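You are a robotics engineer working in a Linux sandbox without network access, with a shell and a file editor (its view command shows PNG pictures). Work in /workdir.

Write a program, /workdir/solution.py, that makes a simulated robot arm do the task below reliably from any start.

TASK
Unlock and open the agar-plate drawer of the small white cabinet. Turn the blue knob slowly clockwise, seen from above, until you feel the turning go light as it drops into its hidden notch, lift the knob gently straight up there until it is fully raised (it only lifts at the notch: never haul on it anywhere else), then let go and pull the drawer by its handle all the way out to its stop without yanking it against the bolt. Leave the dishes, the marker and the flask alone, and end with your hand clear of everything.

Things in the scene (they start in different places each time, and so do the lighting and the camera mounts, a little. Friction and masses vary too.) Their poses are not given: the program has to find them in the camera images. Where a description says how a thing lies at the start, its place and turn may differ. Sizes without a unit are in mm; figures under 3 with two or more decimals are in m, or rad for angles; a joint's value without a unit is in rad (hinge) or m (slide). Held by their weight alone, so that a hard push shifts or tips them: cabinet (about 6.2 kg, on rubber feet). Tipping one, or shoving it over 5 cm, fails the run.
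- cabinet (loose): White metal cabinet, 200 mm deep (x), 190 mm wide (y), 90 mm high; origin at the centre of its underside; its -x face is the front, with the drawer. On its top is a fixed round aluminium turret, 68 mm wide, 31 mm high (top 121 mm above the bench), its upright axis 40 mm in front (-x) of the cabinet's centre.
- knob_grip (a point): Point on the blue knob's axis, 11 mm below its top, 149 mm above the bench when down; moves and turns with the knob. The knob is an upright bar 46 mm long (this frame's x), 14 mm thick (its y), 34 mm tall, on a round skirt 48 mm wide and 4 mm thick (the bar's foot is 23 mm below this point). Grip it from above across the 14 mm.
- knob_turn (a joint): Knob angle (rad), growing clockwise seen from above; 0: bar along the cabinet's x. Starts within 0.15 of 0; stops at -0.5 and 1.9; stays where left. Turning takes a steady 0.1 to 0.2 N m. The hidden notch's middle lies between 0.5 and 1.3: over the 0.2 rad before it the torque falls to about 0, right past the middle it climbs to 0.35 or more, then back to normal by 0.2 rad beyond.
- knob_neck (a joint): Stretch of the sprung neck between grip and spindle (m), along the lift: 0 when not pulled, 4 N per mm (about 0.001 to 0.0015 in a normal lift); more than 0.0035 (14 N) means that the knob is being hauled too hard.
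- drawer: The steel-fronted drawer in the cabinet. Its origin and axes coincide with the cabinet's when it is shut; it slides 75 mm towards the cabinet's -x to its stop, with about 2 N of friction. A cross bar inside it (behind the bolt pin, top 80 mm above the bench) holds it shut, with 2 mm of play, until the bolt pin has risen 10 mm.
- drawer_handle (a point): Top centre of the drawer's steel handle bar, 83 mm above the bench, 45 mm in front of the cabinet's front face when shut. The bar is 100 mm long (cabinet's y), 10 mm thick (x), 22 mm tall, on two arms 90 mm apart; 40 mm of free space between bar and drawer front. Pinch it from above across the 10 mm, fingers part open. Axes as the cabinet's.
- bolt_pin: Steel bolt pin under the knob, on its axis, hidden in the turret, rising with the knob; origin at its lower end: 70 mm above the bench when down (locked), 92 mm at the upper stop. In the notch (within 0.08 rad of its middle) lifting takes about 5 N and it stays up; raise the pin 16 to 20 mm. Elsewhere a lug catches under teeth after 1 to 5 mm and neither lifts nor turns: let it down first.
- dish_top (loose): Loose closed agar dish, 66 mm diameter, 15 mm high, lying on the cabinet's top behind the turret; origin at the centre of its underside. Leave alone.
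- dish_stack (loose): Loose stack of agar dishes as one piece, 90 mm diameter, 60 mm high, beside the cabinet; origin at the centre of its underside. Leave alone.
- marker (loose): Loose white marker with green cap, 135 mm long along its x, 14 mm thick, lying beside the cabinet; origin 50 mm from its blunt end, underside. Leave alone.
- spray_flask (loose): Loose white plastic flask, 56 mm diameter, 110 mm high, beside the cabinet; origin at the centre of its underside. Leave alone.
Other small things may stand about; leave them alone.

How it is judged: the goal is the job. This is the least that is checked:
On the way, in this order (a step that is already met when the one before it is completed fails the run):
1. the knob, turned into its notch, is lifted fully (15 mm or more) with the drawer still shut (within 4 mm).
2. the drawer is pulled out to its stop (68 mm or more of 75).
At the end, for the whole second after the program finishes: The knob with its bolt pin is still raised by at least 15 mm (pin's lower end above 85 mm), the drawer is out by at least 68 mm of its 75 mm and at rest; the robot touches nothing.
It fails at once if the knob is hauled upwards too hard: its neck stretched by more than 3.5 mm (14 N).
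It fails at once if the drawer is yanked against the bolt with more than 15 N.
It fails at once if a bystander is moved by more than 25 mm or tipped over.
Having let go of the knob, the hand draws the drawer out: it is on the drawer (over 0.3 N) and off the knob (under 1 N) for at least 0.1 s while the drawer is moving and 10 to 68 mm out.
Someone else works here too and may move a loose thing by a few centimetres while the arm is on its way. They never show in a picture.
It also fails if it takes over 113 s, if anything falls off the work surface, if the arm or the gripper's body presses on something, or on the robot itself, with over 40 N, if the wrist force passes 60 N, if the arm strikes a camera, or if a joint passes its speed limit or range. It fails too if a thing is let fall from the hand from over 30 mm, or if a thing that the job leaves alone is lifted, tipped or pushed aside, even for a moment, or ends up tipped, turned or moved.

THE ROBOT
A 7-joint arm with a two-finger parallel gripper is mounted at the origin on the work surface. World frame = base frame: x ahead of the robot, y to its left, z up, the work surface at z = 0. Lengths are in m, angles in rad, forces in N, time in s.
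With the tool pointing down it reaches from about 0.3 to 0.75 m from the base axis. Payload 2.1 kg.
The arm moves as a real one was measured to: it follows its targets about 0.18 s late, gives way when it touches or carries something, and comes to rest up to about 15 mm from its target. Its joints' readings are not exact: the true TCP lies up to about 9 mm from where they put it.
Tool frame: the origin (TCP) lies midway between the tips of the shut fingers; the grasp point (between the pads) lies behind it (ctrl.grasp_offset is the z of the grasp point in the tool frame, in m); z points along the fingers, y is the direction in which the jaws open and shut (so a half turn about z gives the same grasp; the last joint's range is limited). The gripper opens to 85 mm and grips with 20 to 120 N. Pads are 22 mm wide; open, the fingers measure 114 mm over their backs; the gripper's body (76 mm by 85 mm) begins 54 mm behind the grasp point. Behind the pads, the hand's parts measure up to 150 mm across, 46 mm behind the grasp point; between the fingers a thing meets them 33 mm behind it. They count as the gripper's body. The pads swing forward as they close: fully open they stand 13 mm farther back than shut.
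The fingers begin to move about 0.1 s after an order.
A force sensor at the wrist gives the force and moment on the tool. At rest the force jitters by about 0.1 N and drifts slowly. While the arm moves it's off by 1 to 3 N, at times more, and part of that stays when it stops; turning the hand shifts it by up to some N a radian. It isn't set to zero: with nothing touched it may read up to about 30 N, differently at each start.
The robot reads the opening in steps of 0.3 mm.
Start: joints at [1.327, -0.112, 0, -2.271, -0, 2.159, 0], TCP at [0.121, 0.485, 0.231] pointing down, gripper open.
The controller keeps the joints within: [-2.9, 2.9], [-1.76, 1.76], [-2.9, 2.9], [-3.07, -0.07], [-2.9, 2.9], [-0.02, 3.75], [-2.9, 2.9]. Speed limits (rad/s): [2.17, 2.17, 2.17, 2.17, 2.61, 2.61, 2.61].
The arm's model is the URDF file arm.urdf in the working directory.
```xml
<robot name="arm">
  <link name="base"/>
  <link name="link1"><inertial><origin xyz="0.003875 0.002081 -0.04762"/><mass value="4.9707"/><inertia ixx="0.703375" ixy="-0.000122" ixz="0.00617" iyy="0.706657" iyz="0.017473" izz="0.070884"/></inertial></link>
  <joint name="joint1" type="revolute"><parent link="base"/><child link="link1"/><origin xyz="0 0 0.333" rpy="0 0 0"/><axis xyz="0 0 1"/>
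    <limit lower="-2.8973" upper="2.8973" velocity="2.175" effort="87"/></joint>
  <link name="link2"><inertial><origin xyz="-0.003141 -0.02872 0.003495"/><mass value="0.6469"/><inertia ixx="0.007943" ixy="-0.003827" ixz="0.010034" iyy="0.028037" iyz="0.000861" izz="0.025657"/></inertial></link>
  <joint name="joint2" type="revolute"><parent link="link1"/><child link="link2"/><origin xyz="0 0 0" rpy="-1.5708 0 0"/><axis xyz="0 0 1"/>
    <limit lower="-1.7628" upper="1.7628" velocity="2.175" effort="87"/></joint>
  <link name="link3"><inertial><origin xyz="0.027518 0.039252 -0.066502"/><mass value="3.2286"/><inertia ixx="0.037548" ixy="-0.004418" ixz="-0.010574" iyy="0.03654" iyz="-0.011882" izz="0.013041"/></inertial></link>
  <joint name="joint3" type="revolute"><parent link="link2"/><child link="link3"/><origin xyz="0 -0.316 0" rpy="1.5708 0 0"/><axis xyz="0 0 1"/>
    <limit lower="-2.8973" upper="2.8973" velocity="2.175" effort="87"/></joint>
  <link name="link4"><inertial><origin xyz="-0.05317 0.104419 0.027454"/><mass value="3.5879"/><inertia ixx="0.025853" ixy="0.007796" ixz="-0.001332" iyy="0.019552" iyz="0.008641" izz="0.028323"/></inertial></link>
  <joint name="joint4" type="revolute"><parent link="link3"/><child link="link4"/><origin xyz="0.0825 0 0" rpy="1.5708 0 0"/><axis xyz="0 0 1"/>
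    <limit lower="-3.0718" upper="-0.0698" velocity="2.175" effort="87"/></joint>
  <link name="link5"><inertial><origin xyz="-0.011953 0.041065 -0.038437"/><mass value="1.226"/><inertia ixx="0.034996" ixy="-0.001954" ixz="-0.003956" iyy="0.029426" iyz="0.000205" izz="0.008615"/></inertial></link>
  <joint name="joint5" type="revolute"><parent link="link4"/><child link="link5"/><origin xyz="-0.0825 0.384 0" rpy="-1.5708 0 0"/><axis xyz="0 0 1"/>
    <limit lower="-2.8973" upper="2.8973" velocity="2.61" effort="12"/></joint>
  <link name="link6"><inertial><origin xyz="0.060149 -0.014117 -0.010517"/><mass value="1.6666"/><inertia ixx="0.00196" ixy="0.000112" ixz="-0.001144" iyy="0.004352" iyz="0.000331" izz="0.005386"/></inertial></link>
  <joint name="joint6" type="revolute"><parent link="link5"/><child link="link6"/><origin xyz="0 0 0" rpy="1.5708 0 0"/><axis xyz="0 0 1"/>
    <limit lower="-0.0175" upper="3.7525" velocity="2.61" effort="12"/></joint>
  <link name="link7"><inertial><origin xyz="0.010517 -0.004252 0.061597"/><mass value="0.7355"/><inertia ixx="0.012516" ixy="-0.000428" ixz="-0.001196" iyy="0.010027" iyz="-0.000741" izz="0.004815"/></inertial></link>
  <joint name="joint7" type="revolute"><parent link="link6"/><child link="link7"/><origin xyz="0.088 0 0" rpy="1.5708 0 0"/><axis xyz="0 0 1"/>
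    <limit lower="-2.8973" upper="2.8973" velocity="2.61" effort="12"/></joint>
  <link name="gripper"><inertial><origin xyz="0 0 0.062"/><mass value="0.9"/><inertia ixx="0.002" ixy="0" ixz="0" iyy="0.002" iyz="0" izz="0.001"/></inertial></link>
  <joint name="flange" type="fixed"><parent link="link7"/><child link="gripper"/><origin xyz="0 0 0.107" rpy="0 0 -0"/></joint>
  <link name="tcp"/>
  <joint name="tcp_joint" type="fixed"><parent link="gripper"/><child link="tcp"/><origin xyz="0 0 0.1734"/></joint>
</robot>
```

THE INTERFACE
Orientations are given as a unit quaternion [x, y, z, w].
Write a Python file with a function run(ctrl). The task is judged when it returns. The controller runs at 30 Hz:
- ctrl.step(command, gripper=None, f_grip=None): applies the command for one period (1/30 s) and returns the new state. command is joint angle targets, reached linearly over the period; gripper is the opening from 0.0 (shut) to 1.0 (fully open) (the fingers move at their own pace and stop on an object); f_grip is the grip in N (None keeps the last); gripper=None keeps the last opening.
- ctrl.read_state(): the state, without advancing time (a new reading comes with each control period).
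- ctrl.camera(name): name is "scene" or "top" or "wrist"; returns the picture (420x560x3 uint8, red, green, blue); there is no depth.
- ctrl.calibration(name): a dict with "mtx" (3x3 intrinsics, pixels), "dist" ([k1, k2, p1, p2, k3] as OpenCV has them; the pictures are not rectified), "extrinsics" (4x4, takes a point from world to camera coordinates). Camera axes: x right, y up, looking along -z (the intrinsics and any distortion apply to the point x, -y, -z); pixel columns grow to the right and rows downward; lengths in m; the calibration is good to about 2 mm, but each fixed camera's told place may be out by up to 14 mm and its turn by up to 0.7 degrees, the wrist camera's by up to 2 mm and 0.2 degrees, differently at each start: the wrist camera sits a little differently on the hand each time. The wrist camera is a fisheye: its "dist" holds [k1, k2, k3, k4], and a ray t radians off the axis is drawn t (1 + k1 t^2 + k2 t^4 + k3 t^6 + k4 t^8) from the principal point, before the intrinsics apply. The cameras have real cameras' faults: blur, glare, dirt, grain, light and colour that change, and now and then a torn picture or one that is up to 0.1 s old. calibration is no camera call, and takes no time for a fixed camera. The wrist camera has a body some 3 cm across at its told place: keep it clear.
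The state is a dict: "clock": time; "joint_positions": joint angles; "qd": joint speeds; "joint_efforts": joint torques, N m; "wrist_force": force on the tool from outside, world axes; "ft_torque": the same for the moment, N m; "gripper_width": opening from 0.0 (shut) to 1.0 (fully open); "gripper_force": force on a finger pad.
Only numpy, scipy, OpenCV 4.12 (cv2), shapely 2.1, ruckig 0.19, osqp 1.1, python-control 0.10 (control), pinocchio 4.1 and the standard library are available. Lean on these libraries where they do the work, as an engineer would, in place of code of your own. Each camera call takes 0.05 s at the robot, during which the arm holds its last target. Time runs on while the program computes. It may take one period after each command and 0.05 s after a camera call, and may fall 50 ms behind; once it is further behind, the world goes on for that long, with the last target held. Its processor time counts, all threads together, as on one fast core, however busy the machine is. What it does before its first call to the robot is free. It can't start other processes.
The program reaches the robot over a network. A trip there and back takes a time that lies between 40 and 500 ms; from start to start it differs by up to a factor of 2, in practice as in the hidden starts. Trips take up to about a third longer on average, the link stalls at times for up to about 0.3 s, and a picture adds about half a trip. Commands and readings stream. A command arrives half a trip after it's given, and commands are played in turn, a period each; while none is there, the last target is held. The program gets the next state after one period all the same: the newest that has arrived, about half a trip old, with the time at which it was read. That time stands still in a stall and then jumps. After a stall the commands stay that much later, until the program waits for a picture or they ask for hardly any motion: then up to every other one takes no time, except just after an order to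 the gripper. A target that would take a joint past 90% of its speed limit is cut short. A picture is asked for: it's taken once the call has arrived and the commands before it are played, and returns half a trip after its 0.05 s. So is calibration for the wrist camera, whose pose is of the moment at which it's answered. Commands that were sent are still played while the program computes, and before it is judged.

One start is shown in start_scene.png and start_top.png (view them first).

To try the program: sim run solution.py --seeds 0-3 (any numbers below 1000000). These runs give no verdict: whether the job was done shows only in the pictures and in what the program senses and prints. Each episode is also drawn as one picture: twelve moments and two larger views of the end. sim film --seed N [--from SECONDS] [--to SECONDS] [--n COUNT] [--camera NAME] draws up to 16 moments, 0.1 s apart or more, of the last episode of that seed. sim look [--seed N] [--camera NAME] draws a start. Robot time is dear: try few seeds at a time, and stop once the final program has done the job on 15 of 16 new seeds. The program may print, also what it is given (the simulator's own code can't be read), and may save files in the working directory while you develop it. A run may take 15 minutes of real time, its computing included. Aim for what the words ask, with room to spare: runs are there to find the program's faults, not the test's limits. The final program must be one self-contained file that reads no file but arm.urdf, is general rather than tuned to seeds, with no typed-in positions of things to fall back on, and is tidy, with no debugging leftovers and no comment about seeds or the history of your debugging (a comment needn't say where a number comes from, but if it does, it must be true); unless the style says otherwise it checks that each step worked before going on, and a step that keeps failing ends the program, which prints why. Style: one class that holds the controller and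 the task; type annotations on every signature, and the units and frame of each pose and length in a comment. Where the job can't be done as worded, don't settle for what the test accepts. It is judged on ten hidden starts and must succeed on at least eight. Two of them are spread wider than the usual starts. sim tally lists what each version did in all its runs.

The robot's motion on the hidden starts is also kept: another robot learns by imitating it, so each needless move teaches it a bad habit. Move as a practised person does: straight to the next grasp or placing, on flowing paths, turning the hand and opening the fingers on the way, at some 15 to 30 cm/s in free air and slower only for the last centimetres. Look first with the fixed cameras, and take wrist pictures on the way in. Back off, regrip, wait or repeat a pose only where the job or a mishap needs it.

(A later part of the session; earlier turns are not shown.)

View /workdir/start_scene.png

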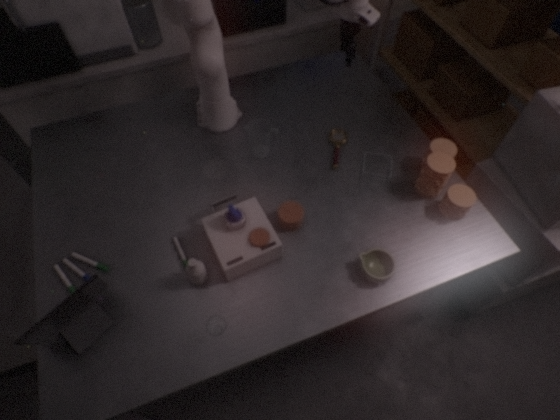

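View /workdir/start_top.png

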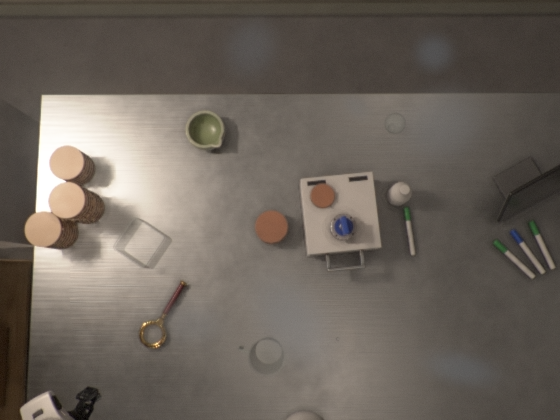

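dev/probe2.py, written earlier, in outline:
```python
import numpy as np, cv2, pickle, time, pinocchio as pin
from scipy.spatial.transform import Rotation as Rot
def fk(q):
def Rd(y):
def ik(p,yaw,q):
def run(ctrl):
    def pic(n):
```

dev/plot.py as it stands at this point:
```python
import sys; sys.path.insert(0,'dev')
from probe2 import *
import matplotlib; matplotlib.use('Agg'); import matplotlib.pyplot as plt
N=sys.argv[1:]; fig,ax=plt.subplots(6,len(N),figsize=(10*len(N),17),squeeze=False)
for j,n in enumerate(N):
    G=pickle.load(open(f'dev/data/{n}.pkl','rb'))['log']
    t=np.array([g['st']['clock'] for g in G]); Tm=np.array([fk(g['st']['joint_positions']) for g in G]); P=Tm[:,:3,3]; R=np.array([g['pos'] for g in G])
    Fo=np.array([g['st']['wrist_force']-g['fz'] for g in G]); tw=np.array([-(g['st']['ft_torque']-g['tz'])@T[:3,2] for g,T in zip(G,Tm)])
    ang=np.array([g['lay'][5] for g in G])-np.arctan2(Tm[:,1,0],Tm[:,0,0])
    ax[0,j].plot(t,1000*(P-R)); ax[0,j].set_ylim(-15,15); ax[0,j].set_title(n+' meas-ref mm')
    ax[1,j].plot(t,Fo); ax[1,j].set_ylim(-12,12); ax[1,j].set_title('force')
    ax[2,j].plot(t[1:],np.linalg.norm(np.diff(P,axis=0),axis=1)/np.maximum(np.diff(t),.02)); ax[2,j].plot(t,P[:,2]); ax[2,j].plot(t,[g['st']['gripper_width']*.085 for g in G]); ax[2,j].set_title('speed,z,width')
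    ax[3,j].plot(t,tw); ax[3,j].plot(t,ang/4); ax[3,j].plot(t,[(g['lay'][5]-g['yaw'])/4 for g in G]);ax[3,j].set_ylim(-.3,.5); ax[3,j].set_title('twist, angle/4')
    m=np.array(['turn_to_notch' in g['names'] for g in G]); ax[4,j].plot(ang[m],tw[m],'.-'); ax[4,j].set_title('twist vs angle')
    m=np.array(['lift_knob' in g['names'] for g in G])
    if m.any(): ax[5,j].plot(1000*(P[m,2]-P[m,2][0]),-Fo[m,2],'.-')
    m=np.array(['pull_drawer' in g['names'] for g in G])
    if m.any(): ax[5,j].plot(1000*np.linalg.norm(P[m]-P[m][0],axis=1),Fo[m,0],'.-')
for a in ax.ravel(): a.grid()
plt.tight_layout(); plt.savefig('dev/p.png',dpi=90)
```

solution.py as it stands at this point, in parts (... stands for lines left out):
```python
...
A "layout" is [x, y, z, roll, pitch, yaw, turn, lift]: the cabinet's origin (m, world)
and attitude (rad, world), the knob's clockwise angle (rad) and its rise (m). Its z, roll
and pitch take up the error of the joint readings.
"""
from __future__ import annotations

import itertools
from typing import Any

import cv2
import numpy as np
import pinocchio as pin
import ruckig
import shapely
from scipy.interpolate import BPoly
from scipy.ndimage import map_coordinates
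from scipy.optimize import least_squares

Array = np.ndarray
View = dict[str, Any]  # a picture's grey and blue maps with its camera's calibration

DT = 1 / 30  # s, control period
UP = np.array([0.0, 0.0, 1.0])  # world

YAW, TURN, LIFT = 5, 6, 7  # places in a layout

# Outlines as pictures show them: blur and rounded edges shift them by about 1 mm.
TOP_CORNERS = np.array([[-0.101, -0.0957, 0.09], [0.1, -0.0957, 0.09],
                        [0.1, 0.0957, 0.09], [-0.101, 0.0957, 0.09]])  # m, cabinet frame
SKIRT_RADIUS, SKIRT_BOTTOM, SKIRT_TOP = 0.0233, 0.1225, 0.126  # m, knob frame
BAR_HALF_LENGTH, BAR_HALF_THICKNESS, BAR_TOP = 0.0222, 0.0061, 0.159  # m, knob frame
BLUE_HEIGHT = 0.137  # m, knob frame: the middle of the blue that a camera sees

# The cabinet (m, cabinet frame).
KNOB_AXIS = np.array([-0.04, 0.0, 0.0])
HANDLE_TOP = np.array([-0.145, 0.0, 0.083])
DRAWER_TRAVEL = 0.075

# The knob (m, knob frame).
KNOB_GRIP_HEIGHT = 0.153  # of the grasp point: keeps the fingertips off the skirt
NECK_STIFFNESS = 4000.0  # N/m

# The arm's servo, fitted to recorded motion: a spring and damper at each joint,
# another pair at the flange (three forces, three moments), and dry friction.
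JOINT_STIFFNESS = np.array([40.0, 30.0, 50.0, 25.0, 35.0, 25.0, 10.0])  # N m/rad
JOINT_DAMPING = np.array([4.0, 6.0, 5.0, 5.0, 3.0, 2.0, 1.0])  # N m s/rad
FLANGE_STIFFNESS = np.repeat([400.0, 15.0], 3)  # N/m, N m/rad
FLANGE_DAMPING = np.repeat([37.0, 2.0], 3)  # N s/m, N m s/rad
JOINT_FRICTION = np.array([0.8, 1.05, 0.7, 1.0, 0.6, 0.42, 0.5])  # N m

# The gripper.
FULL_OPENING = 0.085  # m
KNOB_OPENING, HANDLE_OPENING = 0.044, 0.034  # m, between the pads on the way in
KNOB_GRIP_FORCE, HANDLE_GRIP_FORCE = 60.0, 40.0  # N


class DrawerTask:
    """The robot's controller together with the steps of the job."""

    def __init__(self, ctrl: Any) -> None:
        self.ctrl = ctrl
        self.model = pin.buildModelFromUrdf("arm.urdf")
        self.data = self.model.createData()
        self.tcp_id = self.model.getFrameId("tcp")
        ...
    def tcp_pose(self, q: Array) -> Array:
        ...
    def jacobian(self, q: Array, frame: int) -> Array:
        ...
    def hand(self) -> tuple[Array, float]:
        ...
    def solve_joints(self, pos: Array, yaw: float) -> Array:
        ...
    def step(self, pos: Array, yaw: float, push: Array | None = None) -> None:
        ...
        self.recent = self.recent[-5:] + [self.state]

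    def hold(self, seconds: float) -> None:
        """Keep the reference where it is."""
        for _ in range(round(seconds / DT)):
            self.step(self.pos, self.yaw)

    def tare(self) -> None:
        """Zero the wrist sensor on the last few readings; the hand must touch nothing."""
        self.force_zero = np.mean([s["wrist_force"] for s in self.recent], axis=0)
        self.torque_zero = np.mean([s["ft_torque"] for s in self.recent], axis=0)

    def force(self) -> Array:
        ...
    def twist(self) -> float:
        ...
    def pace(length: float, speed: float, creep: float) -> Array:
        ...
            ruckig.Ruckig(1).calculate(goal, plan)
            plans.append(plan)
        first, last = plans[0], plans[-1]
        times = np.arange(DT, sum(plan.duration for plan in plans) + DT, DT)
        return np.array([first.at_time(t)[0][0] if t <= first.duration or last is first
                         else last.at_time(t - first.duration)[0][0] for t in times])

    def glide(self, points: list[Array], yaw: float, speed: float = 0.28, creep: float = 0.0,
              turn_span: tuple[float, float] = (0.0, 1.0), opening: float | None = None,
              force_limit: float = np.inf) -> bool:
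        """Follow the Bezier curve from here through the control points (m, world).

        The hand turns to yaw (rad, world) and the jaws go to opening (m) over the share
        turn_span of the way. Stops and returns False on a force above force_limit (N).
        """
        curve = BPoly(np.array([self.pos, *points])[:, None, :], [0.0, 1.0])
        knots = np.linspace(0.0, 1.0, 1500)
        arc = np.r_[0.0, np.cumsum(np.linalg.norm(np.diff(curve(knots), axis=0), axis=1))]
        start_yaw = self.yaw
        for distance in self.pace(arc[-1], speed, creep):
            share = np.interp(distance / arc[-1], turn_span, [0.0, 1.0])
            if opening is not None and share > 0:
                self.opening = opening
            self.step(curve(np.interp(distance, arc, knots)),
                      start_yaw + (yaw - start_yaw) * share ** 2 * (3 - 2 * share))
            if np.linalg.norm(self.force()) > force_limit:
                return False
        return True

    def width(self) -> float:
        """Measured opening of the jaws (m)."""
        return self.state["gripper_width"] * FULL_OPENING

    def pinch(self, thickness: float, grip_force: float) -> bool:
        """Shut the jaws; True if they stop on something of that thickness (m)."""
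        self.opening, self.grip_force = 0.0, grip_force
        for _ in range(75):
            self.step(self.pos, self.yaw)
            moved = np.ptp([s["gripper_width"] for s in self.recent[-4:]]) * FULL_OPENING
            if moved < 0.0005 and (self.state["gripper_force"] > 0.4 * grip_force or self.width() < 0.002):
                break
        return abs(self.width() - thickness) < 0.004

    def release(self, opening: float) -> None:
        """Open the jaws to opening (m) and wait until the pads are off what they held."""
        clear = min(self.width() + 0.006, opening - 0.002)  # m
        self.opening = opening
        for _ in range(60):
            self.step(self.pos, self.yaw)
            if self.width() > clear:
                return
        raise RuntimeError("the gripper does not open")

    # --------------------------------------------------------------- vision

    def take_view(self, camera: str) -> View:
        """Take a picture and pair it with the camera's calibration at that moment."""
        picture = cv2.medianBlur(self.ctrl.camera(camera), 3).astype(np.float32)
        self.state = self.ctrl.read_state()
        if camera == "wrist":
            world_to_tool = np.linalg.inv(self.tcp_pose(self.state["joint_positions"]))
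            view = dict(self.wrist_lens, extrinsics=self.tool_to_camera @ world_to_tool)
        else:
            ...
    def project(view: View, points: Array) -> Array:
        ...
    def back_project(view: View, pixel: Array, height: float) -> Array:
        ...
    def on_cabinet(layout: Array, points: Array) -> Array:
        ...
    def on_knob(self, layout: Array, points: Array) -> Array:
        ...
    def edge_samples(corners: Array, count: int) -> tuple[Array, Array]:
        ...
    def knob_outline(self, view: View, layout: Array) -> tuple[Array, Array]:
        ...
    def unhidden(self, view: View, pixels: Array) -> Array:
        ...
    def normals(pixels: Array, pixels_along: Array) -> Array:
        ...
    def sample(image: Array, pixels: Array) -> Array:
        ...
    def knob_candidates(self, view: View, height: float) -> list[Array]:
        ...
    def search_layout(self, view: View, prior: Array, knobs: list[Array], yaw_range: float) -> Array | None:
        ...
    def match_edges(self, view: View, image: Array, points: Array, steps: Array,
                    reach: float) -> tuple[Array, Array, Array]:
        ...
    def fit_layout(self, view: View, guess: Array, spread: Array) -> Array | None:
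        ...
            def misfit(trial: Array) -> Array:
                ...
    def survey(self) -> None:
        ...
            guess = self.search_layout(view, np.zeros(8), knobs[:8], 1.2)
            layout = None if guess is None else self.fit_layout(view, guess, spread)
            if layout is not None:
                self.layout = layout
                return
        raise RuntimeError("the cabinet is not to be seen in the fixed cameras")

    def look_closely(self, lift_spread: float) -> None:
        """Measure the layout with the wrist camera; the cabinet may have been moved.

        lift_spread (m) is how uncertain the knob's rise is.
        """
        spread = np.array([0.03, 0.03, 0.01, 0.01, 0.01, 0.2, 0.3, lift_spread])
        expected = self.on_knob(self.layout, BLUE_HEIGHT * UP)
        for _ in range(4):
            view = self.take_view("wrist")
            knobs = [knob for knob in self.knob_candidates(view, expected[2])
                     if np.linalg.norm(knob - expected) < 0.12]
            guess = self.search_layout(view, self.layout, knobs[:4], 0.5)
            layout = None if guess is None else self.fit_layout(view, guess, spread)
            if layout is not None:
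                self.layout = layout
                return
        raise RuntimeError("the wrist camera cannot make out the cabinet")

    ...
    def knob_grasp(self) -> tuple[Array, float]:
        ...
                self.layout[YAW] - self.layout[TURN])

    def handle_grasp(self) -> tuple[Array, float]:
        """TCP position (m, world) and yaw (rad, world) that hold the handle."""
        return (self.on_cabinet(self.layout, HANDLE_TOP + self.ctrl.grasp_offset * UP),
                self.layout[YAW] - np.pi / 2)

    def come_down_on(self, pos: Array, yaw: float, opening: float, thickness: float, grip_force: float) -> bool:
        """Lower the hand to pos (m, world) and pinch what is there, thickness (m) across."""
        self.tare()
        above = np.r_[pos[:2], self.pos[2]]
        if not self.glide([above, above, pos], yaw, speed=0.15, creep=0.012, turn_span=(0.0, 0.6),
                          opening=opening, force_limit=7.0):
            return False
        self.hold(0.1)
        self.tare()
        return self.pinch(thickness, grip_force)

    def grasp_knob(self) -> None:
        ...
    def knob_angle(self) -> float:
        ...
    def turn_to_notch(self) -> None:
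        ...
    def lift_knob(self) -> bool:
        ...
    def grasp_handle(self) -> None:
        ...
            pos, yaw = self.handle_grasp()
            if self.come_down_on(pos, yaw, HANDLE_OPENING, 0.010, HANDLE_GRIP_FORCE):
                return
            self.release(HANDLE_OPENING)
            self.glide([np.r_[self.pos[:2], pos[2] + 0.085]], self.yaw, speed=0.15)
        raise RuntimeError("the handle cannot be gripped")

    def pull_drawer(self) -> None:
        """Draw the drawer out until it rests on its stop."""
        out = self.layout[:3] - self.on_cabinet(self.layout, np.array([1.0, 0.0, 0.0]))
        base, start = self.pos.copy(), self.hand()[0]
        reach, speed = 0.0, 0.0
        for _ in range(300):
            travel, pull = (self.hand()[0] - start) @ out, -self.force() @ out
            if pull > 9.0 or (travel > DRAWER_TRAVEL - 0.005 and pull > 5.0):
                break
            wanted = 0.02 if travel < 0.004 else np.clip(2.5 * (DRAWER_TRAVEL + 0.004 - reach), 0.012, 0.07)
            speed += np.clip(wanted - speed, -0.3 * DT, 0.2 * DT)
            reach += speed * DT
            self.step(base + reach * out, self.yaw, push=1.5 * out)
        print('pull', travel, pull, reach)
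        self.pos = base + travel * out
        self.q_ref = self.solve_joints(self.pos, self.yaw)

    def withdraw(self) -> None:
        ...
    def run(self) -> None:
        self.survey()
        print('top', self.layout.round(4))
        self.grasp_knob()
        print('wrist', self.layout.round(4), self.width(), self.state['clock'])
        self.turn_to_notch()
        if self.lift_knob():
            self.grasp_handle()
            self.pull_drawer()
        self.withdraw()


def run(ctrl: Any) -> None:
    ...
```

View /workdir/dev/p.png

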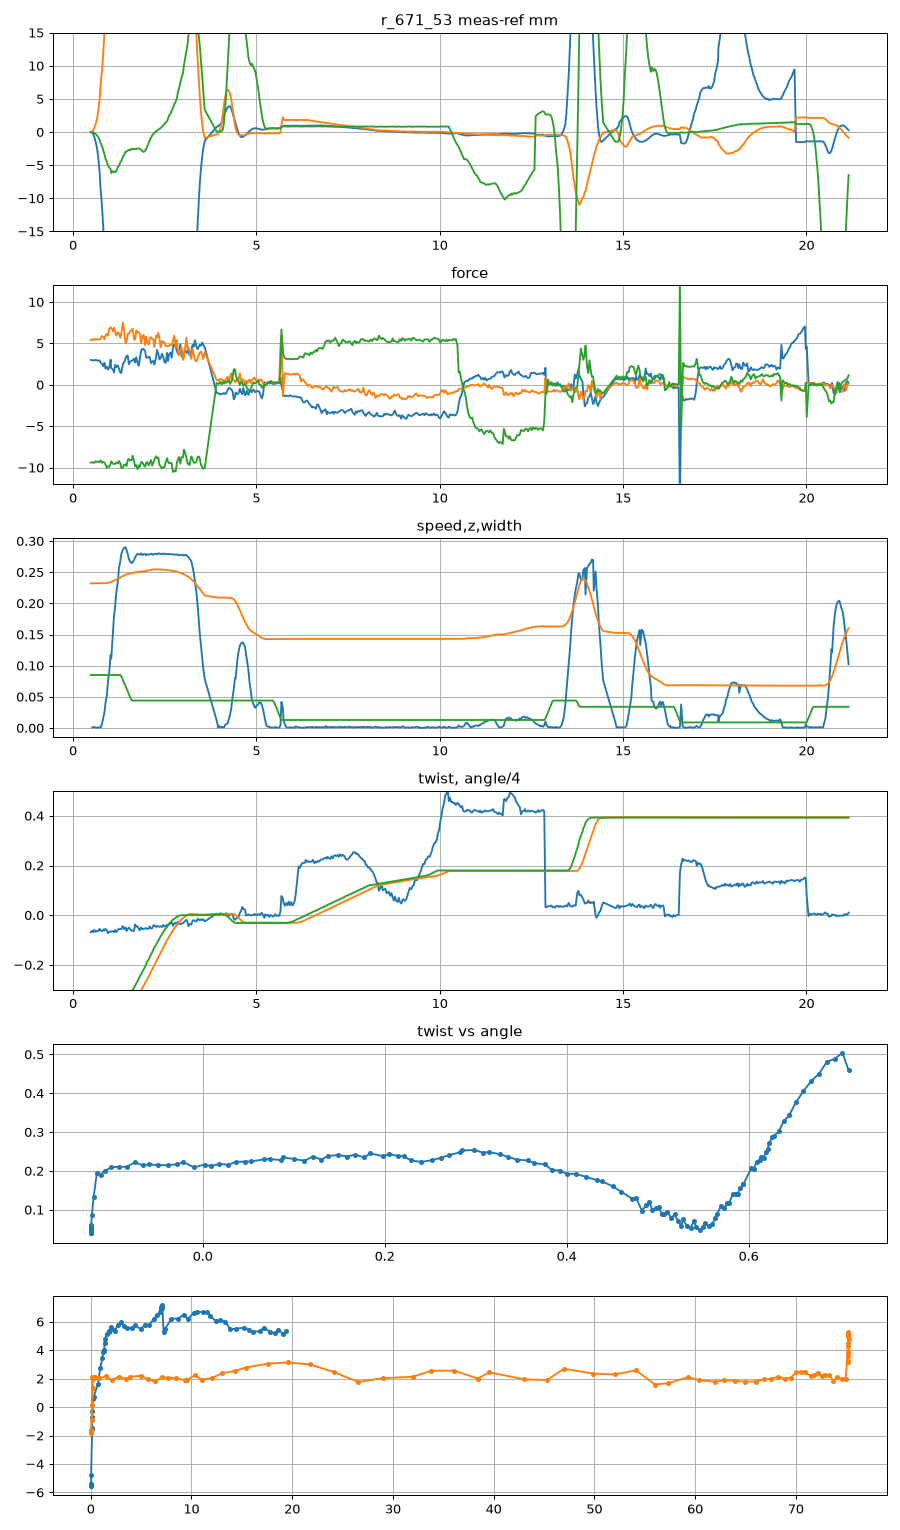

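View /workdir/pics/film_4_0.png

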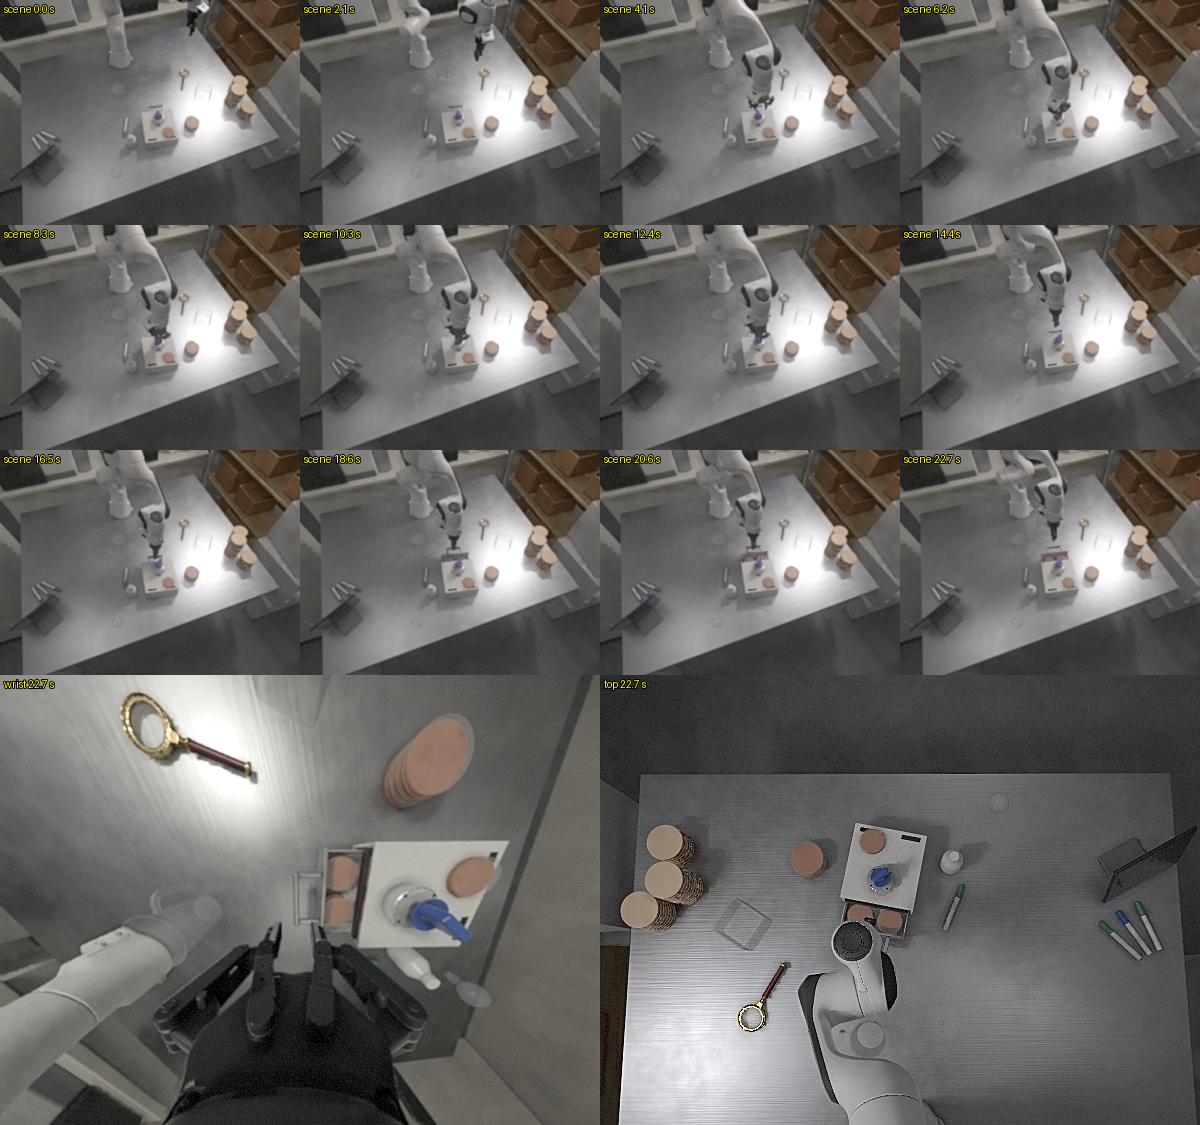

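```bash
cd /workdir; cat solution.py dev/wrap_tail.py > dev/sweep.py; cat >> dev/sweep.py <<'E'
def turn_to_notch(self):
    for goal in (1.6,0.2):
        while abs(self.layout[YAW]-self.yaw-goal)>0.01:
            self.step(self.pos,self.yaw-np.sign(goal-self.layout[YAW]+self.yaw)*0.25*DT)
        self.hold(0.4); self.take_view('wrist')
def _run(self):
    self.survey(); self.grasp_knob(); turn_to_notch(self)
DrawerTask.run=_run
E
sim run dev/sweep.py --seeds 11 | tee /tmp/o; python dev/plot.py $(grep -o 'r_[-0-9_]*' /tmp/o)
```

View /workdir/dev/p.png

```text
seed 11: ran (20.47 s)
  peaks (forces smoothed over 0.04 s; joint_speed as a share of its limit): {'wrist_N': 7.53, 'joint_speed': 0.31}
  printed:
    log r_696_-73
seed 11 drawn, picture: /workdir/pics/film_5_11.png
1 run
```

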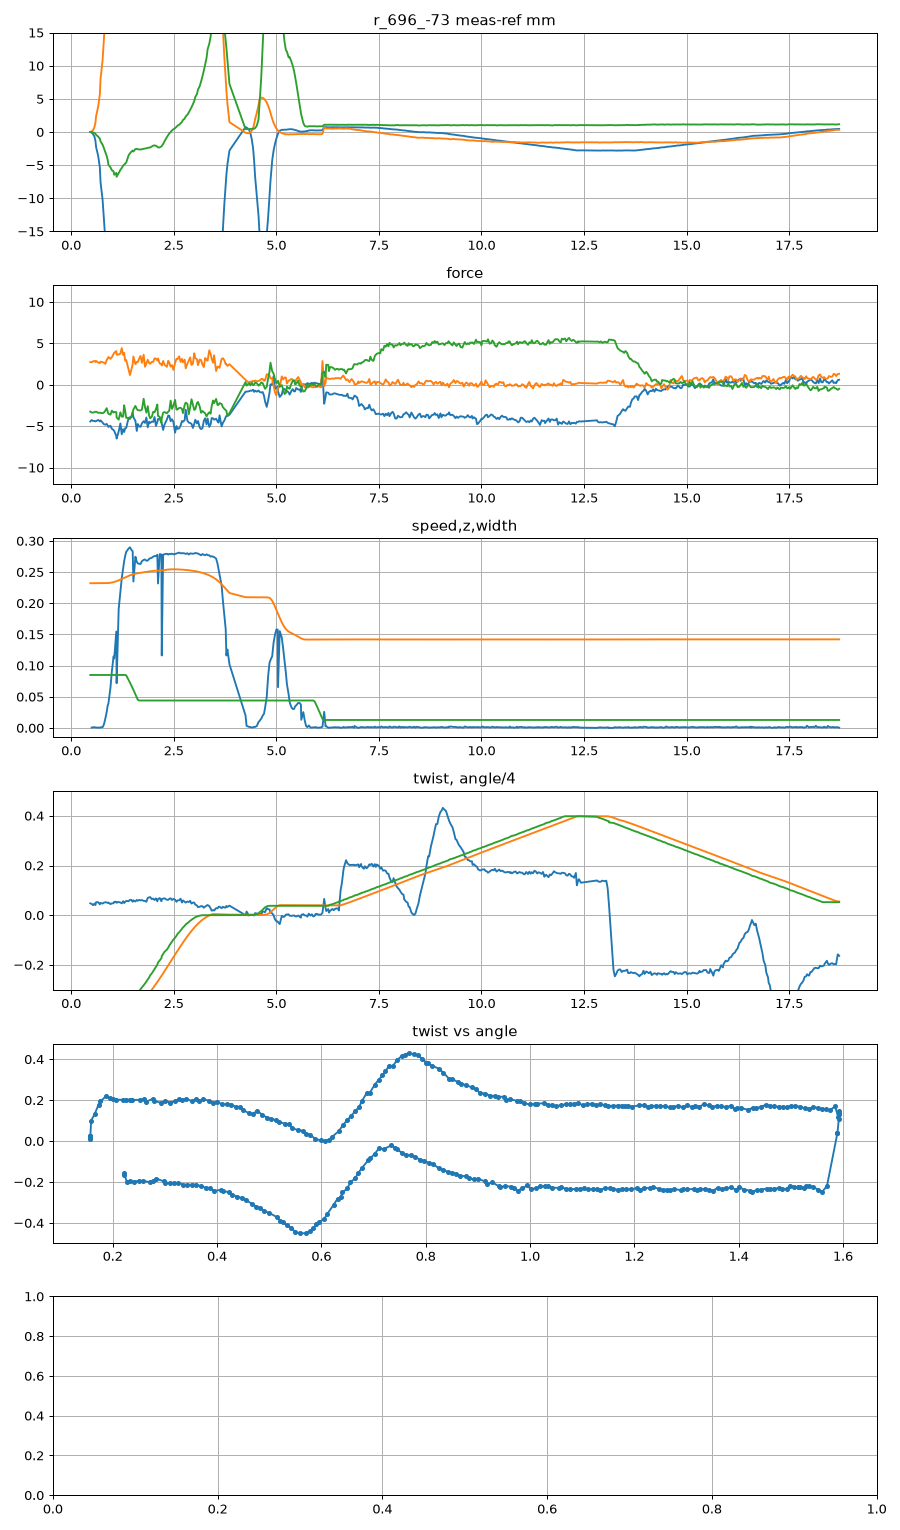

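```bash
cd /workdir; python - <<'E'
s=open('solution.py').read()
def rep(a,b):
    global s
    assert s.count(a)==1,a
    s=s.replace(a,b)
a=s.index("YAW, TURN, LIFT = "); b=s.index("# The arm's servo")
s=s[:a]+'''YAW, TURN, LIFT = 5, 6, 7  # places in a layout

# Outlines as pictures show them: blur and rounded edges shift them by about 1 mm.
TOP_CORNERS = np.array([[-0.101, -0.0957, 0.09], [0.1, -0.0957, 0.09],
                        [0.1, 0.0957, 0.09], [-0.101, 0.0957, 0.09]])  # m, cabinet frame
SKIRT_RADIUS, SKIRT_BOTTOM, SKIRT_TOP = 0.0233, 0.1225, 0.126  # m, knob frame
BAR_HALF_LENGTH, BAR_HALF_THICKNESS, BAR_TOP = 0.0222, 0.0061, 0.159  # m, knob frame
BLUE_HEIGHT = 0.137  # m, knob frame: the middle of the blue that a camera sees

# The knob.
KNOB_AXIS = np.array([-0.04, 0.0, 0.0])  # m, cabinet frame
KNOB_THICKNESS = 0.014  # m, across the jaws
KNOB_GRIP_HEIGHT = 0.153  # m, knob frame: the grasp point, with the fingertips off the skirt
TURN_SPEED, FEEL_SPEED = 0.28, 0.1  # rad/s, before and after the turning goes light
LAST_TURN = 1.55  # rad, clockwise: beyond any notch, short of the knob's stop
LIGHTEST_TO_MIDDLE = 0.07  # rad, from the lightest turning to the notch's middle
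NECK_STIFFNESS = 4000.0  # N/m
LIFT_GOAL, LIFT_LEAST = 0.018, 0.016  # m, the pin's rise along the cabinet's z
LIFT_FORCE, LIFT_FORCE_LIMIT = 5.0, 9.5  # N, expected and allowed

# The drawer.
HANDLE_TOP = np.array([-0.145, 0.0, 0.083])  # m, cabinet frame
HANDLE_THICKNESS = 0.010  # m, across the jaws
DRAWER_TRAVEL = 0.075  # m, along the cabinet's -x
DRAWER_FORCE, DRAWER_FORCE_LIMIT = 2.0, 9.0  # N, expected and allowed

'''+s[b:]
rep("KNOB_OPENING, HANDLE_OPENING = 0.044, 0.034  # m, between the pads on the way in\n","READY_OPENING = 0.036  # m, between the pads: fits over the knob and behind the handle\n")
rep("KNOB_GRIP_FORCE, HANDLE_GRIP_FORCE = 60.0, 40.0  # N\n","KNOB_GRIP_FORCE, HANDLE_GRIP_FORCE = 60.0, 40.0  # N\nHOVER = 0.08  # m, world z: height above a grasp from which the wrist camera looks\n\nATTEMPTS = 3  # at a step, before giving up\n")
rep('''    def tare(self)''','''    def relax(self) -> None:
        """Move the reference to where the hand is, so that the arm stops straining."""
        self.pos = self.hand()[0]
        self.q_ref = self.solve_joints(self.pos, self.yaw)
        self.qd_ref, self.slip = np.zeros(7), np.zeros(7)

    def tare(self)''')
rep('''        if np.any(q < self.model.lowerPositionLimit) or np.any(q > self.model.upperPositionLimit) \\
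                or np.abs(q - self.q_ref).max() > 0.15:
''','''        in_range = np.all((q > self.model.lowerPositionLimit) & (q < self.model.upperPositionLimit))
        if not in_range or np.linalg.norm(error) > 0.002:
''')
a=s.index("    def glide("); b=s.index("    def width(")
s=s[:a]+'''    def glide(self, points: list[Array], yaw: float, speed: float, creep: float = 0.0,
              turn_span: tuple[float, float] = (0.0, 1.0), force_limit: float = np.inf) -> bool:
        """Follow the Bezier curve from here through the control points (m, world) at speed (m/s).

        The hand turns to yaw (rad, world) over the share turn_span of the way, and the last
        creep (m) is slow. Stops and returns False on a force above force_limit (N).
        """
        curve = BPoly(np.array([self.pos, *points])[:, None, :], [0.0, 1.0])
        knots = np.linspace(0.0, 1.0, 1500)
        arc = np.r_[0.0, np.cumsum(np.linalg.norm(np.diff(curve(knots), axis=0), axis=1))]  # m
        start_yaw = self.yaw
        turn_time = abs(yaw - start_yaw) / MEAN_YAW_SPEED  # s
        speed = min(speed, max(arc[-1] * np.ptp(turn_span) / (turn_time + 1e-6), 0.05))
        for distance in self.pace(arc[-1], speed, creep):
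            share = np.interp(distance / arc[-1], turn_span, [0.0, 1.0])
            self.step(curve(np.interp(distance, arc, knots)),
                      start_yaw + (yaw - start_yaw) * share ** 2 * (3 - 2 * share))
            if np.linalg.norm(self.force()) > force_limit:
                self.relax()
                return False
        return True

'''+s[b:]
rep("# The gripper.\n","MEAN_YAW_SPEED = 1.0  # rad/s, at most, while the hand turns in free air\n\n# The gripper.\n")
s=s.replace("# N m\n\nMEAN_YAW","# N m\nMEAN_YAW")
a=s.index("    def pinch("); b=s.index("    # --------------------------------------------------------------- vision")
s=s[:a]+'''    def pinch(self, thickness: float, grip_force: float) -> bool:
        """Shut the jaws, slowly at the last; True if they stop on that thickness (m)."""
        self.grip_force = grip_force
        for tick in range(75):
            gap = 0.010 - 0.035 * tick * DT  # m, ordered beyond the thickness
            self.opening = thickness + gap if gap > -0.002 else 0.0
            self.slip *= 0.9
            self.step(self.pos, self.yaw)
            moved = np.ptp([s["gripper_width"] for s in self.recent[-4:]]) * FULL_OPENING  # m
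            shut = self.state["gripper_force"] > 0.4 * grip_force or self.width() < 0.002
            if shut and moved < 0.0005 and self.opening == 0.0:
                break
        return abs(self.width() - thickness) < 0.004

    def release(self) -> None:
        """Open the jaws and wait until the pads are off what they held."""
        clear = min(self.width() + 0.004, READY_OPENING - 0.002)  # m
        self.opening = READY_OPENING
        for _ in range(60):
            self.step(self.pos, self.yaw)
            if self.width() > clear:
                return
        raise RuntimeError("the gripper does not open")

'''+s[b:]
rep('''        for _ in range(4):
            view = self.take_view("wrist")''','''        self.hold(0.13)  # a picture may be 0.1 s old: the hand must be still by then
        for _ in range(4):
            view = self.take_view("wrist")''')
a=s.index("    def come_down_on(")
s=s[:a]+'''    def take_hold(self, grasp: Callable[[], tuple[Array, float]], thickness: float, grip_force: float) -> bool:
        """From above, come down to grasp() and pinch something thickness (m) across.

        After a miss the hand rises, looks again and has another go.
        """
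        for attempt in range(ATTEMPTS):
            if attempt:
                self.release()
                self.glide([np.r_[self.pos[:2], grasp()[0][2] + HOVER]], self.yaw, speed=0.15)
                self.look_closely()
            pos, yaw = grasp()
            above = np.r_[pos[:2], self.pos[2]]  # m, world
            self.tare()
            if self.glide([above, above, pos], yaw, speed=0.15, creep=0.02, turn_span=(0.0, 0.6), force_limit=9.0):
                self.tare()
                if self.pinch(thickness, grip_force):
                    return True
        return False

    def grasp_knob(self) -> None:
        """Fly to the knob, look at it from just above, and take hold."""
        pos, yaw = self.knob_grasp()
        hover = pos + HOVER * UP  # m, world
        climb = np.r_[0.75 * self.pos[:2] + 0.25 * hover[:2], hover[2] + 0.05]  # m, world
        self.opening = READY_OPENING
        self.glide([climb, hover + 0.06 * UP, hover], yaw, speed=0.28, turn_span=(0.05, 0.95))
        self.look_closely()
        if not self.take_hold(self.knob_grasp, KNOB_THICKNESS, KNOB_GRIP_FORCE):
            raise RuntimeError("the knob cannot be gripped")

    def turn_knob_to(self, angle: float, speed: float) -> None:
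        """Turn the held knob to a clockwise angle (rad) at speed (rad/s)."""
        goal = self.layout[YAW] - angle  # rad, world
        for yaw in np.linspace(self.yaw, goal, int(abs(goal - self.yaw) / (speed * DT)) + 2)[1:]:
            self.step(self.pos, yaw)
        self.layout[TURN] = angle

    def turn_to_notch(self) -> bool:
        """Turn clockwise until the knob goes light, and stop in the notch; False if none is felt."""
        start = angle = self.layout[YAW] - self.hand()[1]  # rad, clockwise
        felt: list[tuple[float, float]] = []  # moment (N m) and angle (rad) over the last 0.2 rad
        steady, speed = 0.0, 0.0  # N m of plain turning, rad/s
        while self.layout[YAW] - self.yaw < LAST_TURN and self.twist() < 0.9:
            angle, last_angle, twist = self.layout[YAW] - self.hand()[1], angle, self.twist()
            if angle < start + 0.07:  # the grip is still winding up
                steady += 0.3 * (twist - steady)
            else:
                if abs(twist - steady) < 0.03:  # the sensor's zero drifts as the hand turns
                    steady += max(angle - last_angle, 0.0) / 0.25 * (twist - steady)
                felt = [sample for sample in felt if sample[1] > angle - 0.2] + [(twist, angle)]
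                lightest, lightest_angle = min(felt)
                if twist > lightest + (0.04 if lightest < steady - 0.07 else 0.2):
                    middle = lightest_angle + LIGHTEST_TO_MIDDLE  # rad, clockwise
                    ordered = self.layout[YAW] - self.yaw  # rad, clockwise
                    self.turn_knob_to(ordered if 0 < ordered - middle < 0.02 else middle, FEEL_SPEED)
                    return True
            wanted = FEEL_SPEED if felt and twist < steady - 0.03 else TURN_SPEED
            speed += np.clip(wanted - speed, -3.0 * DT, 1.0 * DT)
            self.step(self.pos, self.yaw - speed * DT)
        return False

    def slide_knob(self, goal: float) -> None:
        """Raise or lower the held knob to a rise of goal (m), as far as it goes gently."""
        sign = np.sign(goal - self.layout[LIFT])
        way = sign * (self.on_cabinet(self.layout, UP) - self.layout[:3])  # unit vector, world
        length = abs(goal - self.layout[LIFT])  # m
        base, start = self.pos.copy(), self.hand()[0]  # m, world
        reach, moved = 0.0, 0.0  # m along way: of the reference and of the pin
        for tick in range(150):
            load = -self.force() @ way  # N
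            moved = (self.hand()[0] - start) @ way - max(sign * load, 0.0) * sign / NECK_STIFFNESS
            if moved > length - 0.0007 or load > LIFT_FORCE_LIMIT:
                break
            # Bounding the lead of the soft arm bounds its force, however late the readings are.
            reach = min(reach + np.clip(1.5 * (length + 0.001 - moved), 0.003, 0.011) * DT, moved + 0.009)
            self.step(base + reach * way, self.yaw, push=min(tick * DT / 0.5, 1.0) * LIFT_FORCE * way)
        self.layout[LIFT] += sign * moved
        self.relax()

    def unlock(self) -> None:
        """Find the notch and raise the held knob there; if it catches, let it down and feel again."""
        in_notch = self.layout[LIFT] > 0.007  # nowhere else does it rise so far
        for attempt in range(ATTEMPTS):
            if attempt and not in_notch:
                self.turn_knob_to(0.0, 2 * TURN_SPEED)
                self.hold(0.5)
            if not in_notch and not self.turn_to_notch():
                continue
            self.slide_knob(LIFT_GOAL)
            if self.layout[LIFT] > LIFT_LEAST:
                return
            in_notch = self.layout[LIFT] > 0.007
            if not in_notch:
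                self.slide_knob(-0.001)
                self.layout[LIFT] = 0.0
        raise RuntimeError("no notch was found at which the knob lifts fully")

    def cross_to_handle(self) -> None:
        """Let go of the knob, swing over to above the handle and look from there."""
        self.release()
        pos, yaw = self.handle_grasp()
        hover, clear = pos + (HOVER + 0.01) * UP, self.pos + 0.06 * UP  # m, world
        self.glide([clear, clear, np.r_[hover[:2], clear[2]], hover], yaw, speed=0.22, turn_span=(0.12, 1.0))
        self.look_closely()

    def pull_drawer(self) -> None:
        """Take the handle and draw the drawer out until it rests on its stop."""
        if not self.take_hold(self.handle_grasp, HANDLE_THICKNESS, HANDLE_GRIP_FORCE):
            raise RuntimeError("the handle cannot be gripped")
        out = self.on_cabinet(self.layout, np.array([-1.0, 0.0, 0.0])) - self.layout[:3]  # unit vector, world
        base, start = self.pos.copy(), self.hand()[0]  # m, world
        reach, speed = 0.0, 0.0  # m along out and m/s, of the reference
        travels: list[float] = []  # m along out, of the hand
        for _ in range(240):
            travel, pull = (self.hand()[0] - start) @ out, -self.force() @ out  # m, N
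            travels.append(travel)
            at_stop = travel > DRAWER_TRAVEL - 0.007 and pull > 2 * DRAWER_FORCE and np.ptp(travels[-5:]) < 0.0005
            if at_stop or pull > DRAWER_FORCE_LIMIT:
                break
            past_bolt = travel > 0.003
            wanted = np.clip(2.5 * (DRAWER_TRAVEL + 0.004 - reach), 0.015, 0.08) if past_bolt else 0.02
            speed += np.clip(wanted - speed, -0.3 * DT, 0.2 * DT)
            reach = min(reach + speed * DT, DRAWER_TRAVEL + 0.015 if past_bolt else 0.014)
            self.step(base + reach * out, self.yaw, push=DRAWER_FORCE * out)
        self.relax()
        if travel < DRAWER_TRAVEL - 0.007 or self.width() < HANDLE_THICKNESS / 2:
            raise RuntimeError(f"the drawer stuck or slipped from the hand after {1000 * travel:.0f} mm")

    def withdraw(self) -> None:
        """Let go and rise clear of everything."""
        self.release()
        self.glide([self.pos + HOVER * UP], self.yaw, speed=0.2)

    def open_drawer(self) -> None:
        """The whole job; raises RuntimeError when a step keeps failing."""
        self.survey()
        for _ in range(ATTEMPTS):
            self.grasp_knob()
            self.unlock()
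            self.cross_to_handle()
            if self.layout[LIFT] > LIFT_LEAST - 0.002:  # allowing for the camera's error
                self.pull_drawer()
                return
        raise RuntimeError("the knob does not stay up")

    def run(self) -> None:
        """Do the job, say how it went, and leave the hand clear."""
        try:
            self.open_drawer()
            print(f"Done: knob raised {1000 * self.layout[LIFT]:.0f} mm, drawer at its stop.")
        except RuntimeError as reason:
            print(f"Stopped: {reason}.")
        self.withdraw()


def run(ctrl: Any) -> None:
    """Entry point."""
    DrawerTask(ctrl).run()
'''
rep('''    def look_closely(self, lift_spread: float) -> None:
        """Measure the layout with the wrist camera; the cabinet may have been moved.

        lift_spread (m) is how uncertain the knob's rise is.
        """
''','''    def look_closely(self) -> None:
        """Measure the layout with the wrist camera; the cabinet may have been moved."""
        lift_spread = 0.01 if self.layout[LIFT] > 0.001 else 1e-4  # m; an untouched knob is down
''')
rep("from typing import Any","from typing import Any, Callable")
open('solution.py','w').write(s)
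E
cat > dev/rep.py <<'E'
import sys; sys.path.insert(0,'dev')
from probe2 import *
for n in sys.argv[1:]:
    L=pickle.load(open(f'dev/data/{n}.pkl','rb')); G=L['log']
    t=np.array([g['st']['clock'] for g in G]); Tm=np.array([fk(g['st']['joint_positions']) for g in G]); P=Tm[:,:3,3]
    Fo=np.array([g['st']['wrist_force']-g['fz'] for g in G]); tw=np.array([-(g['st']['ft_torque']-g['tz'])@T[:3,2] for g,T in zip(G,Tm)])
    ang=np.array([g['lay'][5] for g in G])-np.arctan2(Tm[:,1,0],Tm[:,0,0])
    I=lambda *k: np.flatnonzero([all(x in g['names'] for x in k) for g in G])
    o=f"{n:12s} pics {''.join(p[0][0] for p in L['pics'])} "
    try:
        top=G[0]['lay']; tn=I('turn_to_notch'); w=G[tn[0]]['lay']; sl=I('slide_knob'); pl=[i for i in I('pull_drawer') if 'take_hold' not in G[i]['names']]; rel=I('release','cross_to_handle')
        o+=f"top->wrist {1000*(w-top)[:2].round(3)} w->w2 {(1000*(L['lay']-w))[:3].round()} yaw {w[5]:.2f} turn0 {w[6]:.2f} "
        k=tn[ang[tn]>ang[tn[0]]+.04]; i=k[tw[k].argmin()]; st=np.median(tw[k][:10])
        o+=f"| steady {st:.2f} min {tw[i]:.2f}@{ang[i]:.2f} lift at +{ang[sl[len(sl)//3]]-ang[i]:.3f} tw {tw[sl[len(sl)//3]]:.2f} "
        o+=f"| Fmax {-Fo[sl,2].min():.1f} rise {1000*(P[rel[-3],2]-P[sl[0],2])-1.2:.1f} seen {1000*L['lay'][7]:.1f} "
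        o+=f"| travel {1000*np.linalg.norm(P[pl[-1]]-P[pl[0]]):.1f} F {np.linalg.norm(Fo[pl],axis=1).max():.1f} "
        fr=np.r_[I('glide','cross_to_handle'),I('glide','take_hold'),I('glide','withdraw')[8:]]
        o+=f"| freeF {np.linalg.norm(Fo[fr],axis=1).max():.1f} pinchF {np.linalg.norm(Fo[I('pinch')],axis=1).max():.1f} T {t[-1]:.1f}"
    except Exception as e: o+=repr(e)
    print(o)
E
cat > dev/go.sh <<'E'
cd /workdir; cat solution.py dev/wrap_tail.py > dev/wrapped.py; sim run dev/wrapped.py --seeds $1 | tee /tmp/o | sed 's/(forces.*limit)//' | grep -v printed; python dev/rep.py $(grep -o ' r_[-0-9_]*' /tmp/o)
E
sh dev/go.sh 11,21; python dev/plot.py $(grep -o ' r_[-0-9_]*' /tmp/o)
```

View /workdir/dev/p.png

```text
seed 11: ran (21.71 s)
  peaks : {'wrist_N': 6.1, 'joint_speed': 0.59}
    Done: knob raised 19 mm, drawer at its stop.
    log r_694_-72
seed 21: ran (23.77 s, 0.05 s of it while the program computed)
  peaks : {'wrist_N': 7.15, 'joint_speed': 0.4}
    Done: knob raised 20 mm, drawer at its stop.
    log r_590_86
seed 11 drawn, picture: /workdir/pics/film_7_11.png
seed 21 drawn, picture: /workdir/pics/film_7_21.png
2 run
r_694_-72    pics tww top->wrist [24. -9.] w->w2 [-2.  1.  0.] yaw -0.18 turn0 0.15 | steady 0.19 min -0.03@0.61 lift at +0.075 tw 0.16 | Fmax 6.1 rise 18.9 seen 19.2 | travel 75.3 F 4.6 | freeF 3.5 pinchF 8.2 T 20.2
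r_590_86     pics tww top->wrist [ -6. -20.] w->w2 [0. 4. 1.] yaw -0.02 turn0 -0.04 | steady 0.20 min 0.18@1.10 lift at +0.079 tw 0.14 | Fmax 6.4 rise 19.4 seen 19.7 | travel 75.5 F 6.5 | freeF 3.8 pinchF 8.1 T 22.2
```

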